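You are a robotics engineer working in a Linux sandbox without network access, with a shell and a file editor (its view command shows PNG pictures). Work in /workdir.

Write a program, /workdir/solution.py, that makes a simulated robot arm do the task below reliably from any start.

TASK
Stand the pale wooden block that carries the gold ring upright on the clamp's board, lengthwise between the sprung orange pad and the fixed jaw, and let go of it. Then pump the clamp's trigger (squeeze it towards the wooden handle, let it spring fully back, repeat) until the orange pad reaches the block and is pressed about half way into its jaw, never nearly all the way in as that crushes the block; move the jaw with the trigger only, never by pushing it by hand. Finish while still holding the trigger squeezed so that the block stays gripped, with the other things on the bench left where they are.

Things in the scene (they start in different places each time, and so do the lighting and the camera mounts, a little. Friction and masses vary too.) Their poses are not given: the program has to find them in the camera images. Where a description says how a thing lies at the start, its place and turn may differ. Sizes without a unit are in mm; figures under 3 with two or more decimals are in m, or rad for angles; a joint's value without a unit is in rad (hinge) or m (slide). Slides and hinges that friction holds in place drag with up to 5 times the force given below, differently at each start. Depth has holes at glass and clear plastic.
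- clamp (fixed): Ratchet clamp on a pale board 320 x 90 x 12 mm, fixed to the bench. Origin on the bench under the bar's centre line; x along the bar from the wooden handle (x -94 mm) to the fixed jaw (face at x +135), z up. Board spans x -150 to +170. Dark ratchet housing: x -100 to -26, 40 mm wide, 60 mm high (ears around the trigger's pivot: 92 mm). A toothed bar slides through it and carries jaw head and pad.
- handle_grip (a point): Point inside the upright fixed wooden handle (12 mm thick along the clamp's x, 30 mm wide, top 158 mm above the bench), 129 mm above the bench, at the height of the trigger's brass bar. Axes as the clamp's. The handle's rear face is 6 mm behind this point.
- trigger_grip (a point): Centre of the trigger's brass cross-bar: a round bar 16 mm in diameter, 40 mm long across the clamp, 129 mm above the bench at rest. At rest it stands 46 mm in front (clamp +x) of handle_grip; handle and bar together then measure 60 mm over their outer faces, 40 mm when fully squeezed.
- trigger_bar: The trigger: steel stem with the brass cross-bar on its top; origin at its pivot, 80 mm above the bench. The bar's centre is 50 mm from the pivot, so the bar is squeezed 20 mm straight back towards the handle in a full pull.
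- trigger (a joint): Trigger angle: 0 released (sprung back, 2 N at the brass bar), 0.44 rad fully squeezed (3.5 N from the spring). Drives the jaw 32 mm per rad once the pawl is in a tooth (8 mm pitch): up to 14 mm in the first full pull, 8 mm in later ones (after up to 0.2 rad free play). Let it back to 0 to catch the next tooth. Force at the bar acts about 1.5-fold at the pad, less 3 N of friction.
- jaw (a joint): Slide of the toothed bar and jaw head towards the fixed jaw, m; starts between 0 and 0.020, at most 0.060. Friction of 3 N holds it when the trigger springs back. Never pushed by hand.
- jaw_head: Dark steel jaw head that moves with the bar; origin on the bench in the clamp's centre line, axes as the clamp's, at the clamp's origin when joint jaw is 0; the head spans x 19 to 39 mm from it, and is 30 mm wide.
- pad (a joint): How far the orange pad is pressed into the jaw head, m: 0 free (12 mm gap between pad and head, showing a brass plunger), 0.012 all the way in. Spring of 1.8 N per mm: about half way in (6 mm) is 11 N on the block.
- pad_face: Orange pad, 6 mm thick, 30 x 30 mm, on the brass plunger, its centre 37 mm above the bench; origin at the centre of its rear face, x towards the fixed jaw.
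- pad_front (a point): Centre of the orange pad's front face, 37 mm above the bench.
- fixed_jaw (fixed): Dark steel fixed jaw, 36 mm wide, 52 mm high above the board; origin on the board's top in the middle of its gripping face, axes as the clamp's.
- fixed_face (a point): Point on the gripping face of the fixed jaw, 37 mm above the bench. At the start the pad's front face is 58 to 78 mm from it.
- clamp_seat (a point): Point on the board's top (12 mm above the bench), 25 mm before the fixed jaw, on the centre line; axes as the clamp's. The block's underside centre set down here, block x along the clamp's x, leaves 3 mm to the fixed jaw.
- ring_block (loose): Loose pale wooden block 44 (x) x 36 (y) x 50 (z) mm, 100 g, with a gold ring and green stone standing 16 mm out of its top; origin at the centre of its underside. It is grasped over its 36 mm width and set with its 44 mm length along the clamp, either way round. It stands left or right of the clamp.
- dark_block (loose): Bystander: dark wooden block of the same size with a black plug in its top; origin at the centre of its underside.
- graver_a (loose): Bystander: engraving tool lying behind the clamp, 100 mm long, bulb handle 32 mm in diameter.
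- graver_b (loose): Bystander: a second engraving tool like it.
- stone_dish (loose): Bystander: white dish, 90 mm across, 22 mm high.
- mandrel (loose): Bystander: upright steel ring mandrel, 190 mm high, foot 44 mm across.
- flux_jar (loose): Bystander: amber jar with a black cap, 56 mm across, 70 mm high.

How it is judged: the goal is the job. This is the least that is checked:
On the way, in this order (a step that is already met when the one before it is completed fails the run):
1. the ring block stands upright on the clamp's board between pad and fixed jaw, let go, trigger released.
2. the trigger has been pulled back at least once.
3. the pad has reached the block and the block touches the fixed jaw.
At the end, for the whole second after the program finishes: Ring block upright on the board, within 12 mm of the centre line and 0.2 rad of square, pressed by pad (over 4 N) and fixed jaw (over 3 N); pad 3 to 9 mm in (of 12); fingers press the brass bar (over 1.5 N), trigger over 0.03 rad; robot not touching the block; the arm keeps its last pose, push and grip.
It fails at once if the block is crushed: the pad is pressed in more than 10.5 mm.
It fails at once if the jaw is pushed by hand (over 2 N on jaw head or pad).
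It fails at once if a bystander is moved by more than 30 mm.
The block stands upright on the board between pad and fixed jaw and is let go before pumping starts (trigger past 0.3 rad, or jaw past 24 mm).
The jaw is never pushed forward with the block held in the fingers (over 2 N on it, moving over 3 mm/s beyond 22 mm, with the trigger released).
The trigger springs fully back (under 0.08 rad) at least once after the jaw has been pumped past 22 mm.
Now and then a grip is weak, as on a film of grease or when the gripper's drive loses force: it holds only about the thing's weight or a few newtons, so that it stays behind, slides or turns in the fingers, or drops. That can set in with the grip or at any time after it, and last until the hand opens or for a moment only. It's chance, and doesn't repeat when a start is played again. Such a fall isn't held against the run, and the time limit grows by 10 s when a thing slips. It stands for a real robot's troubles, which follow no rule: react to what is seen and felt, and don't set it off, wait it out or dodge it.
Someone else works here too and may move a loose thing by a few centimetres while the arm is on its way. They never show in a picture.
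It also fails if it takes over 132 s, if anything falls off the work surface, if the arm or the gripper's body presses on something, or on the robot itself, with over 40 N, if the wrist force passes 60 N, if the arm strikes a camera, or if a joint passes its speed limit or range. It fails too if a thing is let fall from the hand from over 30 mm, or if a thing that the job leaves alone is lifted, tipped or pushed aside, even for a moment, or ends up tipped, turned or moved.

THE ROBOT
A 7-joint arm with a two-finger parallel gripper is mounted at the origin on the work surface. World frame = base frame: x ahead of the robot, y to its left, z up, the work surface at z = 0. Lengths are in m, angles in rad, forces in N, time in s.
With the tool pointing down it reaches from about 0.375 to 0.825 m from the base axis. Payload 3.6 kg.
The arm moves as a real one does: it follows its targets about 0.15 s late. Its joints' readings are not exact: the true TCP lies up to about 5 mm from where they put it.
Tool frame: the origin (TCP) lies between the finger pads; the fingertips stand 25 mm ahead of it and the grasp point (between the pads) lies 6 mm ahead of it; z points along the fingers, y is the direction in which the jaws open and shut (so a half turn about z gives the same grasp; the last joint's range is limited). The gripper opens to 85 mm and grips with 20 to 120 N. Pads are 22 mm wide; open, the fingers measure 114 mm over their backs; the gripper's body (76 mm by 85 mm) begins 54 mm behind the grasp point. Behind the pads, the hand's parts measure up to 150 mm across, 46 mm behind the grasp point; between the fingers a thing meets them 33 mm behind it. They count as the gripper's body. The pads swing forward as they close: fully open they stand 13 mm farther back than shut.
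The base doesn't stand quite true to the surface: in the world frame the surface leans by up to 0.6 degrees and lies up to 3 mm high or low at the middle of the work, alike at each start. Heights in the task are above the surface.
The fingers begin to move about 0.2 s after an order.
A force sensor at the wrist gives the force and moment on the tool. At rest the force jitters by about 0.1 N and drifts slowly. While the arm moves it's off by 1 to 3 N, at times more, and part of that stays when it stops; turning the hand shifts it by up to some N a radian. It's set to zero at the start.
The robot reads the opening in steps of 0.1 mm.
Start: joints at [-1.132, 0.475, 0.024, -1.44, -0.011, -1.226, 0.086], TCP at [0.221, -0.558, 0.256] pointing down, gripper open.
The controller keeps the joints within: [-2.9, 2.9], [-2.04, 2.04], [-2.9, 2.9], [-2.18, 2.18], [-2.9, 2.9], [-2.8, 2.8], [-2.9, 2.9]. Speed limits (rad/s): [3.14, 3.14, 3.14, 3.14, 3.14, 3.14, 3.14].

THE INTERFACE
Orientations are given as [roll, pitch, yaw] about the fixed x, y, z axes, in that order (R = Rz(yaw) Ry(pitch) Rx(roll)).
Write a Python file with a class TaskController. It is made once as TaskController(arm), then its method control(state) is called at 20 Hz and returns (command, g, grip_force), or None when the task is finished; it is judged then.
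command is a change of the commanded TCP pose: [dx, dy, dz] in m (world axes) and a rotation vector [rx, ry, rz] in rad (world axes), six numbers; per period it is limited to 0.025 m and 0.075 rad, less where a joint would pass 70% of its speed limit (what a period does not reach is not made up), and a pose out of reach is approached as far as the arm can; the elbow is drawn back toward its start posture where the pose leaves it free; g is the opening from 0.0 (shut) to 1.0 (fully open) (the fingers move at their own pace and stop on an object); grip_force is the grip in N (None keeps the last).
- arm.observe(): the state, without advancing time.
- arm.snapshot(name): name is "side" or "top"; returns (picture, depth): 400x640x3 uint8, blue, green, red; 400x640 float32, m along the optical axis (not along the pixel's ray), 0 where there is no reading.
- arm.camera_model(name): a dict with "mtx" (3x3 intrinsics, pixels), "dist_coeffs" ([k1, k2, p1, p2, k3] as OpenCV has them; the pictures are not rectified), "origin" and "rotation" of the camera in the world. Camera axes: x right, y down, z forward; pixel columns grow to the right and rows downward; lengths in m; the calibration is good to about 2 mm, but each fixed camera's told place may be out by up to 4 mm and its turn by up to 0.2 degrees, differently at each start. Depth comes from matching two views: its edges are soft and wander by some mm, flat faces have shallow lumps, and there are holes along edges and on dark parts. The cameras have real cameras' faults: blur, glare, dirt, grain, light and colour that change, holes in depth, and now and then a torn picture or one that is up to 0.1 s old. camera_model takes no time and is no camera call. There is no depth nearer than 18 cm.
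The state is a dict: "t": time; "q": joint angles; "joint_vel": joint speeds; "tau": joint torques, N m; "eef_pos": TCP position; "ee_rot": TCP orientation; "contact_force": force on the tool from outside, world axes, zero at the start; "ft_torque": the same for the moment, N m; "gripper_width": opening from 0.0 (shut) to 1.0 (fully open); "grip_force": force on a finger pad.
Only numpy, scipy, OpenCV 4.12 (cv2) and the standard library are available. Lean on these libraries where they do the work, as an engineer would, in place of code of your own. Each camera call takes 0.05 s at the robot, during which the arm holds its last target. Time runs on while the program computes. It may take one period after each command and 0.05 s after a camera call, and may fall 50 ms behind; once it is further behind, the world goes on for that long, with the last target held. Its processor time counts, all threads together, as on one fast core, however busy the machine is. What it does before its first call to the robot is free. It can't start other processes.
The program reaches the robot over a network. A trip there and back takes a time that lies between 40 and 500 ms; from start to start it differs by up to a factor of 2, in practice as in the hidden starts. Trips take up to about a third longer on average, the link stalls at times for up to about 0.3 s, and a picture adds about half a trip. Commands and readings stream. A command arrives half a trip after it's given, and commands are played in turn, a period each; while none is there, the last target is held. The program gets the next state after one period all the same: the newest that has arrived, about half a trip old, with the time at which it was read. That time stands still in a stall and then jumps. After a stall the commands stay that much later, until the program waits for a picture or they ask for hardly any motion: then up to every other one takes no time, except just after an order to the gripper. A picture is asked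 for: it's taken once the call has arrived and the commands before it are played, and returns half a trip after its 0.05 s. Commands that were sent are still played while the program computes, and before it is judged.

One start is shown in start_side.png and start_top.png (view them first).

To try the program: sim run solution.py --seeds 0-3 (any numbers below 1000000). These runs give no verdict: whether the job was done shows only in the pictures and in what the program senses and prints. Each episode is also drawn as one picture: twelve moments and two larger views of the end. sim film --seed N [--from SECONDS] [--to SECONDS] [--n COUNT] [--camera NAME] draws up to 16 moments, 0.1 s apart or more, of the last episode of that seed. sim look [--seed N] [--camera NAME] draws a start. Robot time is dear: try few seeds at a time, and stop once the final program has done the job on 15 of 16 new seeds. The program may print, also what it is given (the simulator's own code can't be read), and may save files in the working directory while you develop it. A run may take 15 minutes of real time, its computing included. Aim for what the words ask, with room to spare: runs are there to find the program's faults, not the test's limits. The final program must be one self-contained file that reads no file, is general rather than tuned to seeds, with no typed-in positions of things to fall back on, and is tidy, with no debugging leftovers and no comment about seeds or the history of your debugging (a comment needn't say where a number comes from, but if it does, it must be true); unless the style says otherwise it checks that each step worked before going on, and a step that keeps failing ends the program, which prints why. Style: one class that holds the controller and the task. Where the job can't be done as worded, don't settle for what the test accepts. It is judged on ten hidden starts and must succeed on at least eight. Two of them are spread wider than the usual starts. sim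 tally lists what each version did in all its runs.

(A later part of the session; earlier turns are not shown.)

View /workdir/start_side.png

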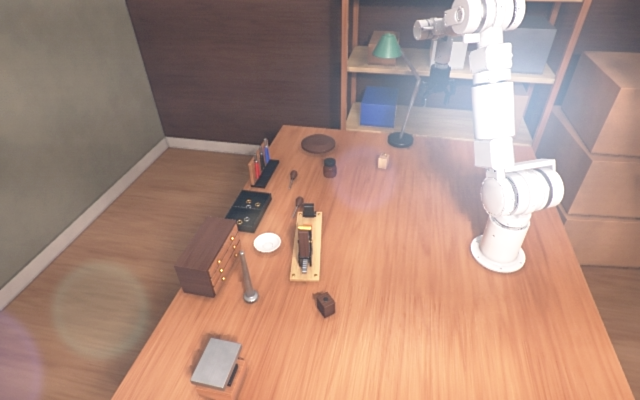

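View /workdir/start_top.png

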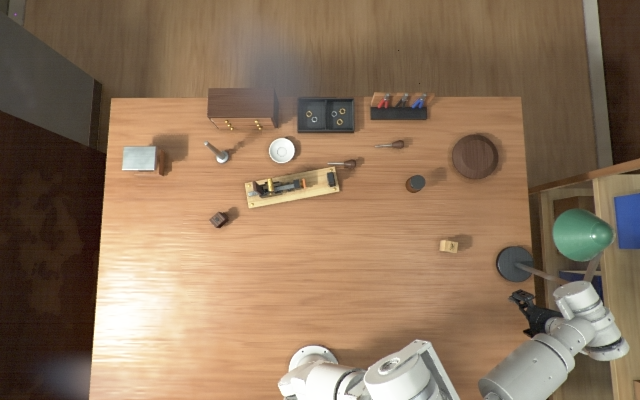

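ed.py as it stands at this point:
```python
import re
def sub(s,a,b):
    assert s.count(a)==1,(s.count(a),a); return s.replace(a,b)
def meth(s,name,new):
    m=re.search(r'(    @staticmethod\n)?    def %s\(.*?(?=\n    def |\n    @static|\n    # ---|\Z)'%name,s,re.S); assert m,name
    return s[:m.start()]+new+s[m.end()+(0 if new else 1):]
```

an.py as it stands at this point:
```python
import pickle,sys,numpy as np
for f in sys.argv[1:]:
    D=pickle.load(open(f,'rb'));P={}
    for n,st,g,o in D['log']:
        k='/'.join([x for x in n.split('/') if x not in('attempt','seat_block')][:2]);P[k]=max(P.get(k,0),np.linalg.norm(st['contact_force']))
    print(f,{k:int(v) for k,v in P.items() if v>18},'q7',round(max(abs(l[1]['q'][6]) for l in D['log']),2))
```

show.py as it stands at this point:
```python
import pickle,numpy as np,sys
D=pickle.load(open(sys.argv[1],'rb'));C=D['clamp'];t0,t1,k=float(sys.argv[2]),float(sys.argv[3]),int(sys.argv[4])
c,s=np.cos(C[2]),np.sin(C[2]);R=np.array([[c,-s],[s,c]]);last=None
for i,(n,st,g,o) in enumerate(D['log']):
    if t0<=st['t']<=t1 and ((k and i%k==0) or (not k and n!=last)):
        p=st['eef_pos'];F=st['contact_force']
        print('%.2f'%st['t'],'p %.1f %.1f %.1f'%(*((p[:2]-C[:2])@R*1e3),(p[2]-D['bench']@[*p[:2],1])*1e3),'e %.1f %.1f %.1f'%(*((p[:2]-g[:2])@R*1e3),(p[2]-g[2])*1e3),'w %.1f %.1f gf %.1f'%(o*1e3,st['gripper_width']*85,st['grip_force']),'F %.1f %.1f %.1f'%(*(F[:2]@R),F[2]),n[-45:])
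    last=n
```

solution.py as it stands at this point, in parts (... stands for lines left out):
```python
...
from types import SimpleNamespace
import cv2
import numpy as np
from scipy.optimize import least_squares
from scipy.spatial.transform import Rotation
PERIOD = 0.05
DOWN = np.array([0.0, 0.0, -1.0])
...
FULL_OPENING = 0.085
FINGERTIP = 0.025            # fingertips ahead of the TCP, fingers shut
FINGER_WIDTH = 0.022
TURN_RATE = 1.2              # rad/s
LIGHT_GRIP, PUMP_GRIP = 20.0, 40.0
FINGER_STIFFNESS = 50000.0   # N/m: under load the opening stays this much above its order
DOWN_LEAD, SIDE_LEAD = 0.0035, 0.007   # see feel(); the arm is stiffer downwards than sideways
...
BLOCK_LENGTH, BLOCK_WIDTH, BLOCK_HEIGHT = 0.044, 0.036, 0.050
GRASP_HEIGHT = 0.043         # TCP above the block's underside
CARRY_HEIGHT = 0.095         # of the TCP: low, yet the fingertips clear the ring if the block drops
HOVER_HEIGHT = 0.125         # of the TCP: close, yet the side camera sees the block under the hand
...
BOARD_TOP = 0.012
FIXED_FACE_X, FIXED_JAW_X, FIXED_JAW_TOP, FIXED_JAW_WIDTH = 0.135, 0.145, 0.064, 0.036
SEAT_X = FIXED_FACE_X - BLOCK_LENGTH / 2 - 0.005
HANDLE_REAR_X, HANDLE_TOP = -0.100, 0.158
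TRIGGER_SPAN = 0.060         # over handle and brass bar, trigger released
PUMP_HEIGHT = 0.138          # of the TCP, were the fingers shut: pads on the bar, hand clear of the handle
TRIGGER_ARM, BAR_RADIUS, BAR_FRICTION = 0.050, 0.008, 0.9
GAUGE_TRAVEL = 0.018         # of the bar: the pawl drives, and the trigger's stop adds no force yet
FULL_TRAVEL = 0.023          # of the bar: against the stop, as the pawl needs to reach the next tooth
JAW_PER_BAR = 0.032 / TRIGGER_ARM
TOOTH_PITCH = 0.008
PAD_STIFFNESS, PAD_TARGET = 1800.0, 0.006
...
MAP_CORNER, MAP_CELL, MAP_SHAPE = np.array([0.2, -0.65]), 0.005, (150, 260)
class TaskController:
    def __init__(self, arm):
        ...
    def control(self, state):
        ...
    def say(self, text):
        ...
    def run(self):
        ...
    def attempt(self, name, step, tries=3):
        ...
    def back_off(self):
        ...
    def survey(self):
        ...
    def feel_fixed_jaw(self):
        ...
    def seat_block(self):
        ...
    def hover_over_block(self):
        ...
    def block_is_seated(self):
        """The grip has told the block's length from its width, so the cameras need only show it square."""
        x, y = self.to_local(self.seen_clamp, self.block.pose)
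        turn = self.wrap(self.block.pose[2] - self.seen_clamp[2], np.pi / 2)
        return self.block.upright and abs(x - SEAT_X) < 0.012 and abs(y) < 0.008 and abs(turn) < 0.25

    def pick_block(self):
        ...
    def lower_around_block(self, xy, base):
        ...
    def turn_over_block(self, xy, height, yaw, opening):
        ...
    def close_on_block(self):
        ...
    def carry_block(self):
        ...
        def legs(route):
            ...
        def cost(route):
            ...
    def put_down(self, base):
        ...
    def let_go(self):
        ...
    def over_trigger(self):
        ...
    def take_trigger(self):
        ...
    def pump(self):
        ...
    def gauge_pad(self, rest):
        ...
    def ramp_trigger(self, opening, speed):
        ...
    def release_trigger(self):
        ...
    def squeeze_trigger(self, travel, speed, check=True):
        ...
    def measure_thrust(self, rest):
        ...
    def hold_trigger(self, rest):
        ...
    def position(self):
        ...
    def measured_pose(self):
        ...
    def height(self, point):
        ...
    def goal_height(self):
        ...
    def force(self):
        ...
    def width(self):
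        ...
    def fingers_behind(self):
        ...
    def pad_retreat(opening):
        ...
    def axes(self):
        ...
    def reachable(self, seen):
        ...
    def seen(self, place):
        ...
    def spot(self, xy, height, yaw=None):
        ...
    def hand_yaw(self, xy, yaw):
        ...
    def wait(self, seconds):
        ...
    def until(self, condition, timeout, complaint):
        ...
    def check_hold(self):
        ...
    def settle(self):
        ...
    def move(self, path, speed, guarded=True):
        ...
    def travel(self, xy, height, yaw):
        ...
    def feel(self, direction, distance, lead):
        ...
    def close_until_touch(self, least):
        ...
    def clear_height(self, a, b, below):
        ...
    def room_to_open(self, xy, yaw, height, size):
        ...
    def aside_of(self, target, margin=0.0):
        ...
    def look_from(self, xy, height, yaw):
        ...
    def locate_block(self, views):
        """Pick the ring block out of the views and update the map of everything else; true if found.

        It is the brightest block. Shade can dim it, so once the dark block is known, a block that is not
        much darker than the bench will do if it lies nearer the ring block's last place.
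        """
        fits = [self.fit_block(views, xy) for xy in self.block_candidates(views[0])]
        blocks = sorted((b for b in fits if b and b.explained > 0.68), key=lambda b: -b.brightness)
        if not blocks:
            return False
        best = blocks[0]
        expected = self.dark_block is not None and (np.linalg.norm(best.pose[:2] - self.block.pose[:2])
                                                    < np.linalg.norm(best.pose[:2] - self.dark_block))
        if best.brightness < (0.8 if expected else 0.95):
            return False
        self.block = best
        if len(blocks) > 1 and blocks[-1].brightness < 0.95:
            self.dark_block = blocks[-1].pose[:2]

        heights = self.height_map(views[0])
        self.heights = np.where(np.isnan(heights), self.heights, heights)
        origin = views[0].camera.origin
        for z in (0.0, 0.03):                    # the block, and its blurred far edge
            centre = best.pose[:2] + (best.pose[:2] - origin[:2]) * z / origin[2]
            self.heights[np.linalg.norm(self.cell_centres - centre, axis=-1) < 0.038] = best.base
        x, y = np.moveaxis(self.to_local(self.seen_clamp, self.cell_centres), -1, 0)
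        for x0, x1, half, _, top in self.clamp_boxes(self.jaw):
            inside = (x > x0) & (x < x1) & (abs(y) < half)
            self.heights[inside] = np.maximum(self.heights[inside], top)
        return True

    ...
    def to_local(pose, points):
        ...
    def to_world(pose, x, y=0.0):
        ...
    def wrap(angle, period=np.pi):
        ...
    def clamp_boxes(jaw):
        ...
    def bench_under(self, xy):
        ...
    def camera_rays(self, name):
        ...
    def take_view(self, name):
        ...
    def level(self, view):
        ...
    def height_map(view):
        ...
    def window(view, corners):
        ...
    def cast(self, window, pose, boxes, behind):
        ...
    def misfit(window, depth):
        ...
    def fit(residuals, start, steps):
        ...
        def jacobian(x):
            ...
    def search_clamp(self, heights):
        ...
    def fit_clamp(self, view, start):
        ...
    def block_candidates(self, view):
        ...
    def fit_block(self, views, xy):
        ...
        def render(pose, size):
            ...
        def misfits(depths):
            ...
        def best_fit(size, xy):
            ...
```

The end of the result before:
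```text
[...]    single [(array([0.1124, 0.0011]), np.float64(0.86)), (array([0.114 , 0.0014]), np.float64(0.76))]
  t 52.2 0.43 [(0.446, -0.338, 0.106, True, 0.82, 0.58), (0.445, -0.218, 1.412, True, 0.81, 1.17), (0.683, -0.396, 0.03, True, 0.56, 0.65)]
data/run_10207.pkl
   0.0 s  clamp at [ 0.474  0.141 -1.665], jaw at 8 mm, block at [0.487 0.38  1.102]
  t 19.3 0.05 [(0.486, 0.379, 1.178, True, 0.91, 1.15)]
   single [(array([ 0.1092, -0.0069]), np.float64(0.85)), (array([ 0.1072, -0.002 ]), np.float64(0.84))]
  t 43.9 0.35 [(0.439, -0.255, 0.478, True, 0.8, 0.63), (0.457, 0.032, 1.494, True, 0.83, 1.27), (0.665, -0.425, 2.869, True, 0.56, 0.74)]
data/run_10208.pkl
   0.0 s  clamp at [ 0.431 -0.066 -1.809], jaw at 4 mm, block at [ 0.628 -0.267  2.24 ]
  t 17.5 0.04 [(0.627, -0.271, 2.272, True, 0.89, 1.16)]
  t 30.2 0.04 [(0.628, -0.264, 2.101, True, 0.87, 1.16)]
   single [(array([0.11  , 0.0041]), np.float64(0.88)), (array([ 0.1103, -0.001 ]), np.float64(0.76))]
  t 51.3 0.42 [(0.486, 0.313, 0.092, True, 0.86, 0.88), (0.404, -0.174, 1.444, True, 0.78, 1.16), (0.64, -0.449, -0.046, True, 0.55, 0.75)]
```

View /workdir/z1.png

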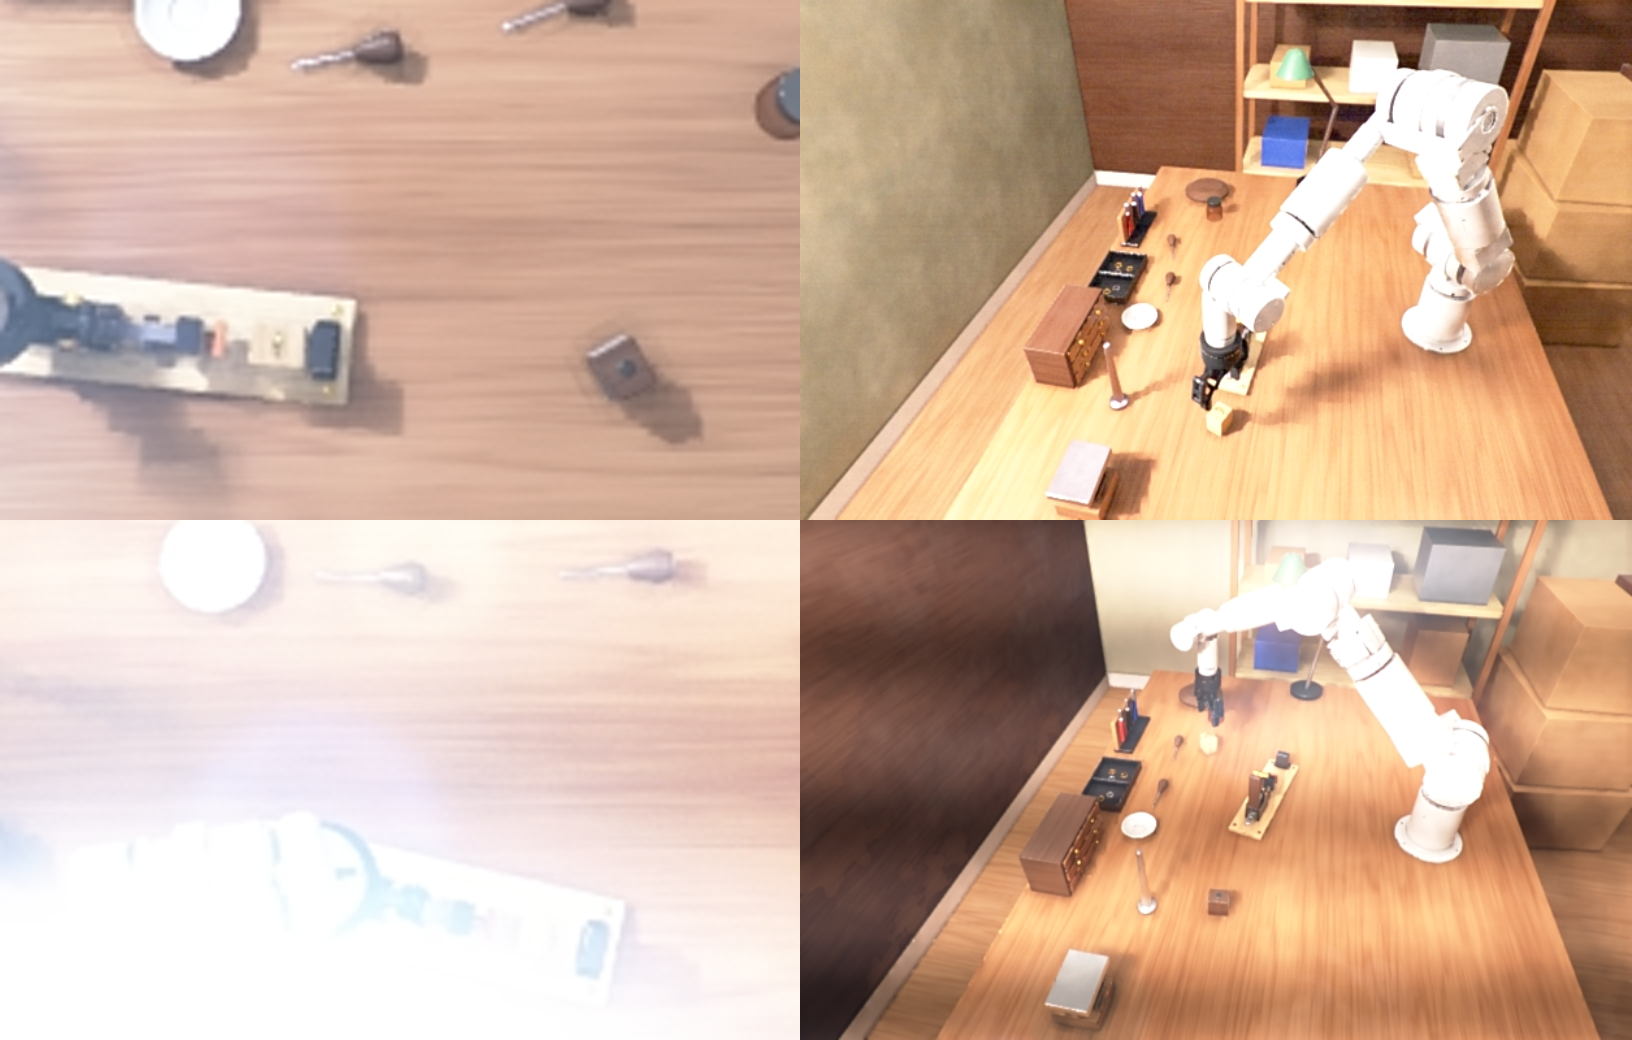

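```bash
cd /workdir; python3 - <<'E'
from ed import *
s=open('solution.py').read()
s=sub(s,"abs(y) < 0.008 and abs(turn) < 0.25","abs(y) < 0.010 and abs(turn) < 0.25")
s=sub(s,"""        fits = [self.fit_block(views, xy) for xy in self.block_candidates(views[0])]
""","""        places = self.block_candidates(views[0])
        if self.block is not None and all(np.linalg.norm(xy - self.block.pose[:2]) > 0.015 for xy in places):
            places.append(self.block.pose[:2])
        fits = [self.fit_block(views, xy) for xy in places]
""")
open('solution.py','w').write(s)
E
mv data/run_* data/old; cat solution.py devtail.py > dev.py; sim run dev.py --seeds 0,1,8,10; python3 an.py data/run_*
```

```text
seed 0: ran (74.47 s, 1.35 s of it while the program computed)
  peaks (forces smoothed over 0.04 s; joint_speed as a share of its limit): {'wrist_N': 24.44, 'joint_speed': 0.43}
  printed:
    data/run_13468.pkl
       0.0 s  clamp at [ 0.609 -0.099 -1.812], jaw at 20 mm, block at [0.504 0.407 0.988]
      19.2 s  felt the clamp [ 4.8 -3.6  0.4] mm from where it was seen
      35.3 s  holding the block, 35.5 mm wide, at grip 2
      47.0 s  set down 2.2 mm above the expected height
      53.2 s  block seated at [111.5  -0.9] mm, turned 0.02 rad
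      57.6 s  felt the handle 0.7 mm from where it was expected
      64.4 s  bar at 18.0 mm, thrust 12.4 N, pad 0.0 mm in
      69.2 s  bar at 18.0 mm, thrust 20.2 N, pad 4.3 mm in
      70.6 s  thrust 23.8 N against a drag of 12.4 N
      70.6 s  clamped on pull 3, holding the bar at 20.6 mm
       camera says pad in [6.2 6.9 6.5]
seed 1: ran (76.21 s, 0.96 s of it while the program computed)
  peaks (forces smoothed over 0.04 s; joint_speed as a share of its limit): {'wrist_N': 21.02, 'joint_speed': 0.34}
  printed:
    data/run_13469.pkl
       0.0 s  clamp at [ 0.646  0.095 -1.344], jaw at 12 mm, block at [ 0.494 -0.292  0.986]
      19.6 s  felt the clamp [ 6.6 -3.   2.6] mm from where it was seen
      33.4 s  holding the block, 35.6 mm wide, at grip 2
      44.0 s  set down 0.1 mm above the expected height
      50.0 s  block seated at [106.   -0.7] mm, turned -0.21 rad
      54.8 s  felt the handle 0.9 mm from where it was expected
      61.6 s  bar at 18.0 mm, thrust 12.1 N, pad 0.0 mm in
      66.2 s  bar at 18.0 mm, thrust 12.3 N, pad 0.1 mm in
      71.0 s  bar at 18.0 mm, thrust 20.1 N, pad 4.4 mm in
      72.3 s  thrust 25.0 N against a drag of 12.1 N
      72.3 s  clamped on pull 4, holding the bar at 20.5 mm
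       camera says pad in [6.1 4.8 5.4]
seed 8: ran (78.57 s, 1.43 s of it while the program computed)
  peaks (forces smoothed over 0.04 s; joint_speed as a share of its limit): {'wrist_N': 24.04, 'joint_speed': 0.33}; upsets: ['ring_block was moved 16 mm at 21.6 s']
  printed:
    data/run_13470.pkl
       0.0 s  clamp at [ 0.561  0.061 -1.434], jaw at 15 mm, block at [0.447 0.271 2.507]
      18.1 s  felt the clamp [-1.2 -0.7  0.1] mm from where it was seen
      22.7 s  the block is not under the hand, looking again
      36.0 s  holding the block, 36.5 mm wide, at grip 2
      48.4 s  set down 0.1 mm above the expected height
      54.1 s  block seated at [108.1   1.8] mm, turned 0.10 rad
      58.6 s  felt the handle 1.0 mm from where it was expected
      65.3 s  bar at 18.0 mm, thrust 10.8 N, pad 0.0 mm in
      69.7 s  bar at 18.0 mm, thrust 10.8 N, pad 0.0 mm in
      74.0 s  bar at 18.0 mm, thrust 18.9 N, pad 4.5 mm in
      75.2 s  thrust 23.4 N against a drag of 10.8 N
      75.2 s  clamped on pull 4, holding the bar at 20.3 mm
       camera says pad in [7.  7.3 6.2]
seed 10: ran (72.33 s, 1.13 s of it while the program computed)
  peaks (forces smoothed over 0.04 s; joint_speed as a share of its limit): {'wrist_N': 22.45, 'joint_speed': 0.43}
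  printed:
    data/run_13471.pkl
       0.0 s  clamp at [ 0.567  0.029 -1.749], jaw at 7 mm, block at [ 0.474 -0.31   0.226]
      17.4 s  felt the clamp [ 5.2 -1.8 -0.4] mm from where it was seen
      29.1 s  holding the block, 35.6 mm wide, at grip 2
      41.1 s  set down -5.1 mm above the expected height
      46.4 s  block seated at [110.9   0.2] mm, turned 0.13 rad
      50.2 s  felt the handle 0.7 mm from where it was expected
      56.1 s  bar at 18.0 mm, thrust 12.1 N, pad 0.0 mm in
      60.2 s  bar at 18.0 mm, thrust 12.3 N, pad 0.1 mm in
      64.2 s  bar at 18.0 mm, thrust 12.3 N, pad 0.1 mm in
      68.3 s  bar at 18.0 mm, thrust 20.0 N, pad 4.3 mm in
      69.5 s  thrust 23.0 N against a drag of 12.1 N
      69.5 s  clamped on pull 5, holding the bar at 20.6 mm
       camera says pad in [6.6 5.5 7.2]
seed 0 drawn, picture: /workdir/pics/film_26_0.png
seed 1 drawn, picture: /workdir/pics/film_26_1.png
seed 8 drawn, picture: /workdir/pics/film_26_8.png
seed 10 drawn, picture: /workdir/pics/film_26_10.png
4 run
data/run_13468.pkl {'feel_fixed_jaw/move': 23, 'put_down/until': 20, 'pump/squeeze_trigger': 18} q7 1.6
data/run_13469.pkl {'feel_fixed_jaw/move': 18, 'feel_fixed_jaw/wait': 18, 'put_down/until': 18, 'pump/release_trigger': 23, 'pump/squeeze_trigger': 22, 'pump/gauge_pad': 22, 'pump/hold_trigger': 21, '': 20} q7 1.58
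data/run_13470.pkl {'feel_fixed_jaw/move': 24, 'put_down/until': 22, 'pump/release_trigger': 20, 'pump/squeeze_trigger': 21, 'pump/gauge_pad': 22, 'pump/hold_trigger': 18, '': 18} q7 1.82
data/run_13471.pkl {'feel_fixed_jaw/move': 23} q7 1.67
```

View /workdir/pics/film_26_1.png

```bash
cd /workdir; python3 show.py data/run_13471.pkl 21 42 0;python3 show.py data/run_13471.pkl 40.5 42 2; python3 show.py data/run_13470.pkl 31 38 3;  python3 show.py data/run_13469.pkl 69 73 3; python3 -c "
import pickle,cv2,numpy as np
ims=[]
for f in (13468,13469,13470,13471):
    S=pickle.load(open(f'data/run_{f}.pkl','rb'))['snaps']
    a=np.mean([x[2][0] for x in S[-3:]],0).astype('u1')
    ims.append(cv2.resize(a[150:250,270:410],None,fx=6,fy=6,interpolation=2))
cv2.imwrite('z1.png',np.vstack([np.hstack(ims[:2]),np.hstack(ims[2:])]))"
```

View /workdir/z1.png

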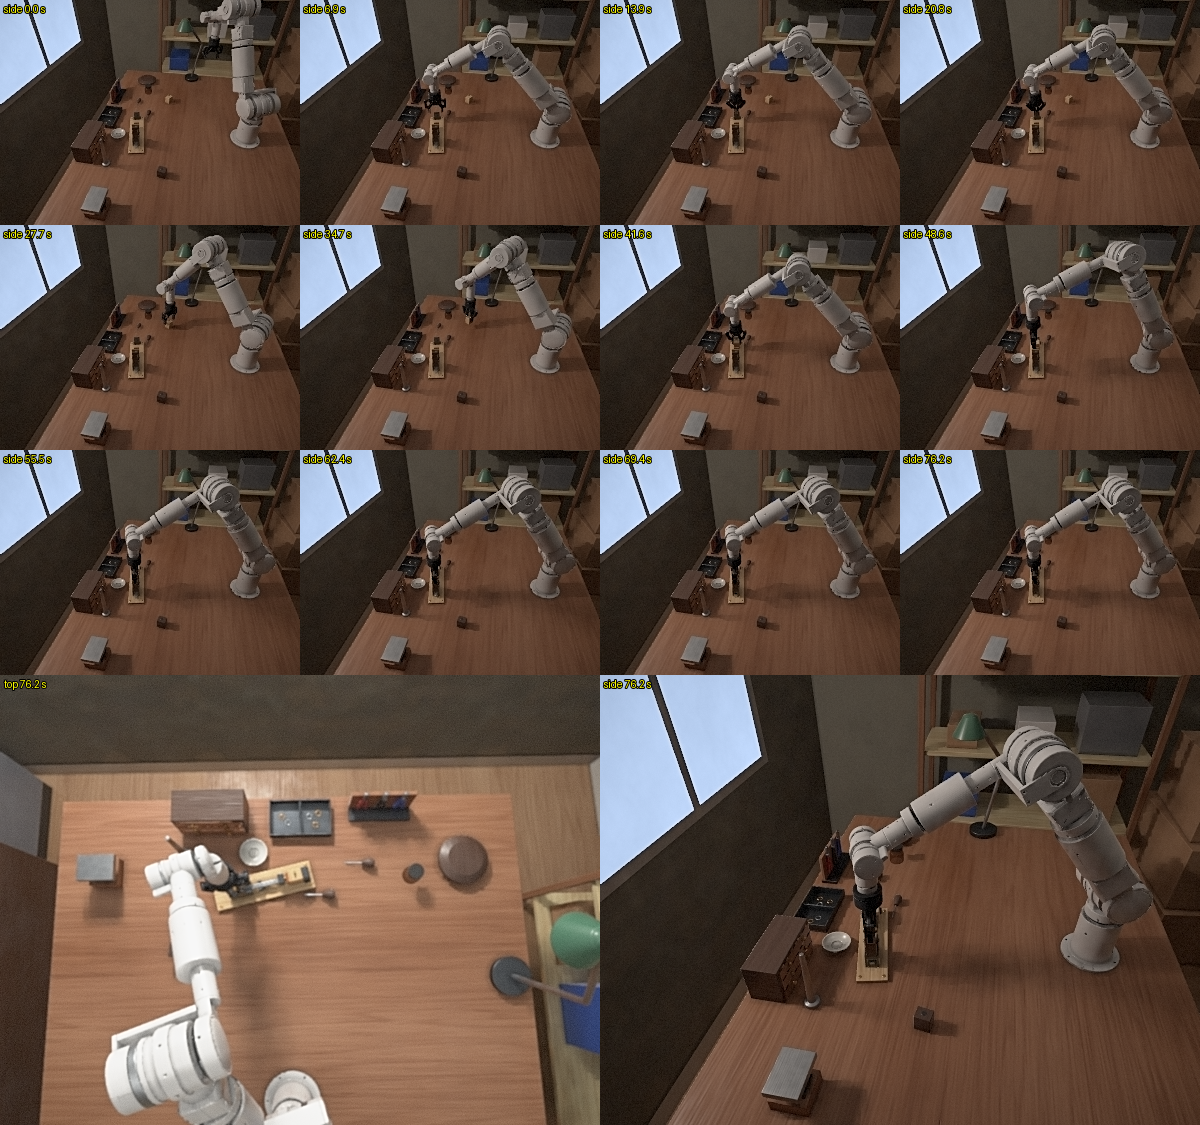

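```text
21.32 p 348.1 -33.2 94.4 e 0.1 0.2 27.4 w 85.0 85.0 gf 0.0 F 0.2 -0.1 0.8 at_block/pick_block/lower_around_block/settle
21.79 p 348.0 -33.7 67.9 e 0.0 -0.3 1.6 w 85.0 85.0 gf 0.0 F 0.0 -0.0 -0.3 seat_block/pick_block/lower_around_block/feel
23.64 p 347.9 -33.7 58.0 e -0.1 -0.3 2.5 w 85.0 85.0 gf 0.0 F 0.1 0.0 0.2 seat_block/pick_block/lower_around_block/move
24.14 p 348.0 -33.5 55.4 e -0.0 -0.1 12.4 w 85.0 85.0 gf 0.0 F 0.0 0.1 0.3 mpt/seat_block/pick_block/close_on_block/wait
24.43 p 347.8 -33.8 45.6 e -0.1 -0.4 2.6 w 0.0 85.0 gf 0.0 F -0.2 -0.3 0.0 attempt/seat_block/pick_block/close_on_block
25.48 p 347.8 -33.9 43.3 e -0.2 -0.5 0.3 w 85.0 43.6 gf 21.6 F 0.0 0.2 2.4 t/seat_block/pick_block/turn_over_block/until
26.08 p 347.5 -34.5 42.8 e -0.5 -1.1 -0.2 w 85.0 55.4 gf 0.0 F -0.2 -0.2 0.1 pt/seat_block/pick_block/turn_over_block/move
27.64 p 344.7 -31.1 41.3 e -3.3 2.3 -1.8 w 85.0 85.0 gf 0.0 F 1.9 0.4 0.1 mpt/seat_block/pick_block/close_on_block/wait
27.93 p 345.1 -31.2 41.3 e -2.9 2.2 -1.7 w 0.0 85.0 gf 0.0 F 1.6 1.3 -0.7 attempt/seat_block/pick_block/close_on_block
29.09 p 345.4 -31.9 44.9 e -2.6 1.5 1.1 w 0.0 35.6 gf 22.3 F 2.0 1.6 0.8 attempt/seat_block/carry_block/move
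32.68 p 106.3 -60.5 140.6 e -1.7 -60.5 3.1 w 0.0 35.6 gf 16.0 F 0.7 3.1 -1.3 attempt/seat_block/carry_block/settle
35.13 p 107.9 -0.3 138.2 e -0.1 -0.3 1.0 w 0.0 35.6 gf 16.3 F 1.4 3.2 -1.0 attempt/seat_block/put_down/move
36.49 p 107.9 -0.2 93.4 e -0.1 -0.2 22.4 w 0.0 35.6 gf 16.3 F 1.0 3.0 -1.4 attempt/seat_block/put_down/settle
36.93 p 107.9 -0.4 72.4 e -0.1 -0.4 2.1 w 0.0 35.6 gf 16.3 F 1.2 2.9 -1.0 attempt/seat_block/put_down/feel
41.15 p 107.8 0.4 49.9 e -0.2 0.4 1.9 w 0.0 35.7 gf 16.3 F 1.3 3.9 1.8 attempt/seat_block/put_down/wait
41.38 p 107.9 -0.2 48.6 e -0.1 -0.2 0.6 w 60.0 35.7 gf 16.3 F 1.5 3.7 1.4 attempt/seat_block/put_down/until
41.98 p 108.0 -1.3 48.0 e -0.0 -1.3 -0.8 w 60.0 51.3 gf 0.0 F 1.4 3.2 0.1 attempt/seat_block/move
40.58 p 107.9 0.4 53.2 e -0.1 0.4 3.5 w 0.0 35.6 gf 17.8 F 1.2 3.3 1.9 attempt/seat_block/put_down/feel
40.67 p 107.8 0.4 52.7 e -0.2 0.4 3.5 w 0.0 35.6 gf 18.1 F 1.2 3.4 2.2 attempt/seat_block/put_down/feel
40.78 p 107.8 0.4 52.1 e -0.2 0.4 3.5 w 0.0 35.6 gf 18.6 F 1.2 3.2 2.2 attempt/seat_block/put_down/feel
40.89 p 107.8 0.4 51.4 e -0.2 0.4 3.4 w 0.0 35.7 gf 16.4 F 1.3 3.5 1.8 attempt/seat_block/put_down/feel
40.97 p 107.8 0.4 50.9 e -0.2 0.4 2.9 w 0.0 35.7 gf 16.3 F 1.3 3.3 1.5 attempt/seat_block/put_down/feel
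41.08 p 107.8 0.4 50.3 e -0.2 0.4 2.3 w 0.0 35.7 gf 16.3 F 1.3 3.6 1.8 attempt/seat_block/put_down/feel
41.15 p 107.8 0.4 49.9 e -0.2 0.4 1.9 w 0.0 35.7 gf 16.3 F 1.3 3.9 1.8 attempt/seat_block/put_down/wait
41.28 p 107.8 0.2 49.1 e -0.2 0.2 1.1 w 0.0 35.7 gf 16.3 F 1.3 4.0 1.9 attempt/seat_block/put_down/wait
41.38 p 107.9 -0.2 48.6 e -0.1 -0.2 0.6 w 60.0 35.7 gf 16.3 F 1.5 3.7 1.4 attempt/seat_block/put_down/until
41.48 p 107.9 -0.2 48.4 e -0.1 -0.2 0.4 w 60.0 35.7 gf 16.3 F 1.4 3.9 1.5 attempt/seat_block/put_down/until
41.57 p 107.9 -0.3 48.4 e -0.1 -0.3 0.4 w 60.0 35.7 gf 16.3 F 1.4 3.9 1.6 attempt/seat_block/put_down/until
41.68 p 107.9 -0.4 48.3 e -0.1 -0.4 0.3 w 60.0 35.7 gf 16.3 F 1.4 3.9 1.6 attempt/seat_block/put_down/until
41.78 p 107.9 -0.4 48.3 e -0.1 -0.4 0.3 w 60.0 35.7 gf 16.3 F 1.3 3.9 1.6 attempt/seat_block/put_down/until
41.88 p 107.9 -0.6 48.2 e -0.1 -0.6 0.2 w 60.0 37.1 gf 0.0 F 1.4 3.3 0.1 attempt/seat_block/put_down/until
41.98 p 108.0 -1.3 48.0 e -0.0 -1.3 -0.8 w 60.0 51.3 gf 0.0 F 1.4 3.2 0.1 attempt/seat_block/move
31.00 p -230.5 -74.6 54.9 e -0.4 0.1 11.9 w 85.0 85.0 gf 0.0 F -2.0 7.2 0.0 mpt/seat_block/pick_block/close_on_block/wait
31.14 p -231.1 -73.6 50.6 e -1.0 1.1 7.6 w 0.0 85.0 gf 0.0 F -2.1 7.5 0.1 attempt/seat_block/pick_block/close_on_block
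31.29 p -231.2 -73.5 45.8 e -1.0 1.2 2.8 w 0.0 85.0 gf 0.0 F -1.9 7.4 0.0 attempt/seat_block/pick_block/close_on_block
31.43 p -230.8 -74.2 44.0 e -0.6 0.5 1.0 w 0.0 85.0 gf 0.0 F -1.9 7.4 -0.1 attempt/seat_block/pick_block/close_on_block
31.59 p -230.6 -74.6 43.6 e -0.4 0.1 0.6 w 0.0 85.0 gf 0.0 F -2.0 7.7 0.1 attempt/seat_block/pick_block/close_on_block
31.74 p -230.5 -74.8 43.5 e -0.3 -0.1 0.5 w 0.0 85.0 gf 0.0 F -2.1 7.6 0.2 attempt/seat_block/pick_block/close_on_block
31.88 p -230.4 -74.9 43.4 e -0.2 -0.2 0.4 w 0.0 71.8 gf 0.0 F -2.0 7.5 0.0 attempt/seat_block/pick_block/close_on_block
32.02 p -230.3 -75.1 43.3 e -0.1 -0.3 0.3 w 0.0 52.6 gf 0.0 F -2.0 7.6 0.0 attempt/seat_block/pick_block/close_on_block
32.18 p -230.4 -74.7 43.5 e -0.2 -0.0 0.5 w 0.0 44.7 gf 20.2 F -2.5 7.6 4.8 attempt/seat_block/pick_block/close_on_block
32.34 p -230.4 -74.7 43.5 e -0.2 -0.0 0.5 w 85.0 44.7 gf 20.1 F -2.2 7.7 3.8 t/seat_block/pick_block/turn_over_block/until
32.46 p -230.4 -74.7 43.4 e -0.2 -0.0 0.4 w 85.0 44.7 gf 20.4 F -2.3 7.5 6.0 t/seat_block/pick_block/turn_over_block/until
32.63 p -230.4 -74.7 43.4 e -0.2 -0.0 0.4 w 85.0 44.7 gf 20.5 F -2.4 7.4 7.0 t/seat_block/pick_block/turn_over_block/until
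32.77 p -230.4 -74.8 43.4 e -0.2 -0.0 0.4 w 85.0 44.7 gf 20.5 F -2.4 7.4 7.8 t/seat_block/pick_block/turn_over_block/until
32.93 p -230.4 -74.8 43.4 e -0.2 -0.1 0.4 w 85.0 45.3 gf 5.3 F -2.8 8.6 1.9 t/seat_block/pick_block/turn_over_block/until
33.10 p -229.5 -76.6 42.5 e 0.7 -1.9 -0.5 w 85.0 68.5 gf 0.0 F -2.4 7.6 -0.1 pt/seat_block/pick_block/turn_over_block/move
33.23 p -229.7 -76.2 42.8 e 0.5 -1.5 -0.2 w 85.0 84.3 gf 0.0 F -2.3 7.7 -0.0 pt/seat_block/pick_block/turn_over_block/move
33.36 p -230.0 -75.7 43.1 e 0.2 -1.0 0.1 w 85.0 85.0 gf 0.0 F -2.1 7.3 0.0 pt/seat_block/pick_block/turn_over_block/move
33.54 p -230.1 -75.2 43.3 e 0.0 -0.5 0.3 w 85.0 85.0 gf 0.0 F -2.0 7.3 0.1 pt/seat_block/pick_block/turn_over_block/move
33.70 p -229.5 -74.5 43.3 e 0.7 0.2 0.3 w 85.0 85.0 gf 0.0 F -1.4 7.0 0.2 pt/seat_block/pick_block/turn_over_block/move
33.84 p -228.6 -74.2 43.3 e 1.6 0.5 0.3 w 85.0 85.0 gf 0.0 F -0.5 7.3 -0.4 pt/seat_block/pick_block/turn_over_block/move
33.99 p -228.7 -74.3 43.2 e 1.5 0.4 0.2 w 85.0 85.0 gf 0.0 F 0.3 6.7 1.0 pt/seat_block/pick_block/turn_over_block/move
34.15 p -229.4 -74.5 43.2 e 0.8 0.2 0.2 w 85.0 85.0 gf 0.0 F 0.8 5.6 0.5 pt/seat_block/pick_block/turn_over_block/move
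34.29 p -230.3 -74.9 43.2 e -0.1 -0.2 0.2 w 85.0 85.0 gf 0.0 F 0.6 5.4 -0.0 pt/seat_block/pick_block/turn_over_block/move
34.44 p -230.5 -75.0 43.2 e -0.3 -0.3 0.2 w 85.0 85.0 gf 0.0 F 0.8 4.8 0.2 pt/seat_block/pick_block/turn_over_block/move
34.54 p -230.5 -75.0 43.2 e -0.3 -0.3 0.2 w 85.0 85.0 gf 0.0 F 0.8 3.9 -0.1 mpt/seat_block/pick_block/close_on_block/wait
34.73 p -230.5 -75.0 43.2 e -0.4 -0.3 0.2 w 85.0 85.0 gf 0.0 F 0.9 2.6 0.4 mpt/seat_block/pick_block/close_on_block/wait
34.89 p -230.6 -75.0 43.1 e -0.5 -0.3 0.1 w 0.0 85.0 gf 0.0 F 0.7 1.9 0.0 attempt/seat_block/pick_block/close_on_block
35.02 p -230.7 -75.0 43.1 e -0.5 -0.3 0.1 w 0.0 85.0 gf 0.0 F 0.8 1.7 -0.1 attempt/seat_block/pick_block/close_on_block
35.20 p -231.0 -74.9 42.0 e -0.9 -0.1 -1.0 w 0.0 85.0 gf 0.0 F 0.8 1.6 -0.2 attempt/seat_block/pick_block/close_on_block
35.29 p -231.3 -74.2 42.0 e -1.1 0.5 -1.0 w 0.0 85.0 gf 0.0 F 0.8 2.0 0.1 attempt/seat_block/pick_block/close_on_block
35.49 p -230.7 -74.6 42.8 e -0.5 0.1 -0.2 w 0.0 81.6 gf 0.0 F 0.8 1.7 0.1 attempt/seat_block/pick_block/close_on_block
35.63 p -230.4 -74.8 43.2 e -0.3 -0.1 0.2 w 0.0 62.4 gf 0.0 F 1.0 1.7 -0.1 attempt/seat_block/pick_block/close_on_block
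35.79 p -230.4 -74.8 43.4 e -0.2 -0.1 0.4 w 0.0 38.6 gf 0.0 F 1.0 1.6 0.0 attempt/seat_block/pick_block/close_on_block
35.93 p -230.4 -74.8 43.5 e -0.2 -0.1 0.5 w 0.0 36.5 gf 20.3 F 0.8 1.9 0.9 attempt/seat_block/pick_block/close_on_block
36.10 p -230.4 -74.8 43.5 e -0.2 -0.1 -1.9 w 0.0 36.5 gf 20.3 F 0.8 1.8 1.5 attempt/seat_block/carry_block/move
36.23 p -230.3 -74.8 43.5 e -0.2 -0.1 -11.5 w 0.0 36.5 gf 20.4 F 0.8 1.9 1.8 attempt/seat_block/carry_block/move
36.39 p -230.3 -74.8 43.5 e -0.2 -0.1 -23.5 w 0.0 36.5 gf 20.4 F 0.9 1.9 2.1 attempt/seat_block/carry_block/move
36.52 p -230.3 -74.8 43.5 e -0.2 -0.1 -35.5 w 0.0 36.5 gf 20.5 F 1.0 1.9 2.1 attempt/seat_block/carry_block/move
36.68 p -230.4 -74.9 45.6 e -0.2 -0.2 -44.6 w 0.0 36.5 gf 20.2 F 1.0 1.8 -1.2 attempt/seat_block/carry_block/move
36.79 p -230.0 -75.6 51.0 e 0.2 -0.9 -44.0 w 0.0 36.5 gf 20.2 F 0.8 1.9 -1.1 attempt/seat_block/carry_block/move
36.98 p -229.4 -76.7 65.2 e 0.8 -0.7 -29.8 w 0.0 36.5 gf 20.2 F 0.9 1.5 -1.0 attempt/seat_block/carry_block/move
37.13 p -230.0 -75.8 77.6 e 0.2 5.8 -17.4 w 0.0 36.5 gf 20.2 F 1.4 1.9 -0.8 attempt/seat_block/carry_block/move
37.30 p -230.3 -75.2 89.6 e -0.1 16.0 -5.4 w 0.0 36.5 gf 20.2 F 1.1 1.5 -0.8 attempt/seat_block/carry_block/move
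37.42 p -230.3 -75.1 93.9 e -0.2 28.4 -1.2 w 0.0 36.5 gf 20.2 F 0.5 1.8 -0.9 attempt/seat_block/carry_block/move
37.59 p -230.9 -74.8 96.1 e -6.7 38.3 0.9 w 0.0 36.5 gf 20.2 F 0.6 1.5 -0.4 attempt/seat_block/carry_block/move
37.73 p -229.3 -77.7 96.2 e -20.1 41.0 1.1 w 0.0 36.5 gf 20.2 F 0.4 1.8 -1.3 attempt/seat_block/carry_block/move
37.90 p -227.6 -87.1 96.2 e -42.4 32.9 1.1 w 0.0 36.5 gf 20.2 F 0.3 1.3 -1.0 attempt/seat_block/carry_block/move
69.09 p -68.7 -0.3 133.8 e 0.3 -0.3 -0.0 w 58.2 70.0 gf 0.0 F -4.5 2.2 0.3 pump/gauge_pad/squeeze_trigger/ramp_trigger
69.25 p -69.5 -0.3 133.8 e 1.7 -0.3 -0.9 w 53.8 70.0 gf 0.0 F -4.7 2.2 0.5 pump/gauge_pad/squeeze_trigger/ramp_trigger
69.41 p -70.1 -0.3 133.8 e 3.4 -0.3 -1.6 w 49.4 70.0 gf 0.0 F -4.6 2.1 0.4 pump/gauge_pad/squeeze_trigger/ramp_trigger
69.56 p -70.3 -0.3 133.8 e 5.4 -0.3 -2.3 w 45.0 66.6 gf 0.0 F -4.6 2.1 0.6 pump/gauge_pad/squeeze_trigger/ramp_trigger
69.71 p -70.5 -0.3 133.8 e 5.8 -0.3 -2.4 w 43.9 62.1 gf 0.1 F -4.7 2.3 0.5 pump/gauge_pad/squeeze_trigger/ramp_trigger
69.84 p -70.1 -0.2 134.2 e 6.7 -0.2 -2.2 w 42.7 58.5 gf 2.6 F -3.2 0.3 5.8 pump/gauge_pad/squeeze_trigger/ramp_trigger
69.99 p -72.3 -0.3 134.3 e 4.8 -0.3 -2.1 w 42.0 54.0 gf 2.6 F -3.2 2.8 5.8 pump/gauge_pad/squeeze_trigger/until
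70.13 p -74.3 -0.4 134.4 e 2.9 -0.4 -2.1 w 42.0 49.7 gf 10.8 F -3.0 2.8 8.4 pump/gauge_pad/squeeze_trigger/until
70.28 p -76.4 -0.4 135.0 e 0.7 -0.4 -1.4 w 42.0 45.5 gf 14.4 F -4.6 2.1 17.7 pump/gauge_pad/squeeze_trigger/until
70.46 p -77.1 -0.3 135.3 e 0.1 -0.3 -1.2 w 42.0 44.1 gf 16.8 F -5.3 1.2 21.2 pump/gauge_pad/squeeze_trigger/until
70.60 p -77.6 -0.3 135.4 e -0.4 -0.3 -1.0 w 42.0 43.1 gf 15.9 F -4.7 0.7 21.0 pump/gauge_pad/squeeze_trigger/until
70.72 p -78.0 -0.3 135.5 e -0.8 -0.3 -0.9 w 42.0 42.4 gf 16.3 F -4.9 0.9 19.8 pump/gauge_pad/measure_thrust
70.84 p -78.0 -0.3 135.5 e -0.8 -0.3 -0.9 w 42.0 42.4 gf 16.3 F -4.9 0.8 19.9 pump/gauge_pad/measure_thrust
71.02 p -78.0 -0.3 135.5 e -0.5 -0.3 -1.0 w 41.3 42.4 gf 16.2 F -4.8 0.8 19.9 pump/squeeze_trigger/ramp_trigger
71.20 p -78.0 -0.3 135.5 e 0.1 -0.3 -1.1 w 40.2 42.4 gf 16.2 F -4.9 0.8 19.9 pump/squeeze_trigger/ramp_trigger
71.36 p -78.0 -0.3 135.5 e 0.4 -0.3 -1.2 w 39.5 42.4 gf 16.2 F -4.9 0.7 19.9 pump/squeeze_trigger/until
71.44 p -78.0 -0.3 135.5 e 0.4 -0.3 -1.2 w 39.5 42.4 gf 16.2 F -4.9 0.8 19.9 pump/squeeze_trigger/until
71.63 p -78.0 -0.3 135.5 e 0.4 -0.3 -1.2 w 39.5 42.4 gf 16.2 F -4.9 0.9 19.9 pump/squeeze_trigger/until
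71.80 p -78.3 -0.3 135.6 e 0.1 -0.3 -1.1 w 39.5 41.7 gf 16.3 F -5.1 1.0 19.4 pump/squeeze_trigger/until
71.95 p -78.8 -0.3 135.7 e -0.4 -0.3 -1.0 w 39.5 40.7 gf 16.8 F -5.3 1.1 19.7 pump/squeeze_trigger/until
72.07 p -79.1 -0.3 135.8 e -0.8 -0.3 -0.9 w 39.5 39.9 gf 18.8 F -4.9 0.9 20.6 pump/hold_trigger/measure_thrust
72.23 p -79.2 -0.3 135.8 e -0.8 -0.3 -0.9 w 39.5 39.9 gf 18.8 F -5.0 1.0 20.4 pump/hold_trigger/measure_thrust
```

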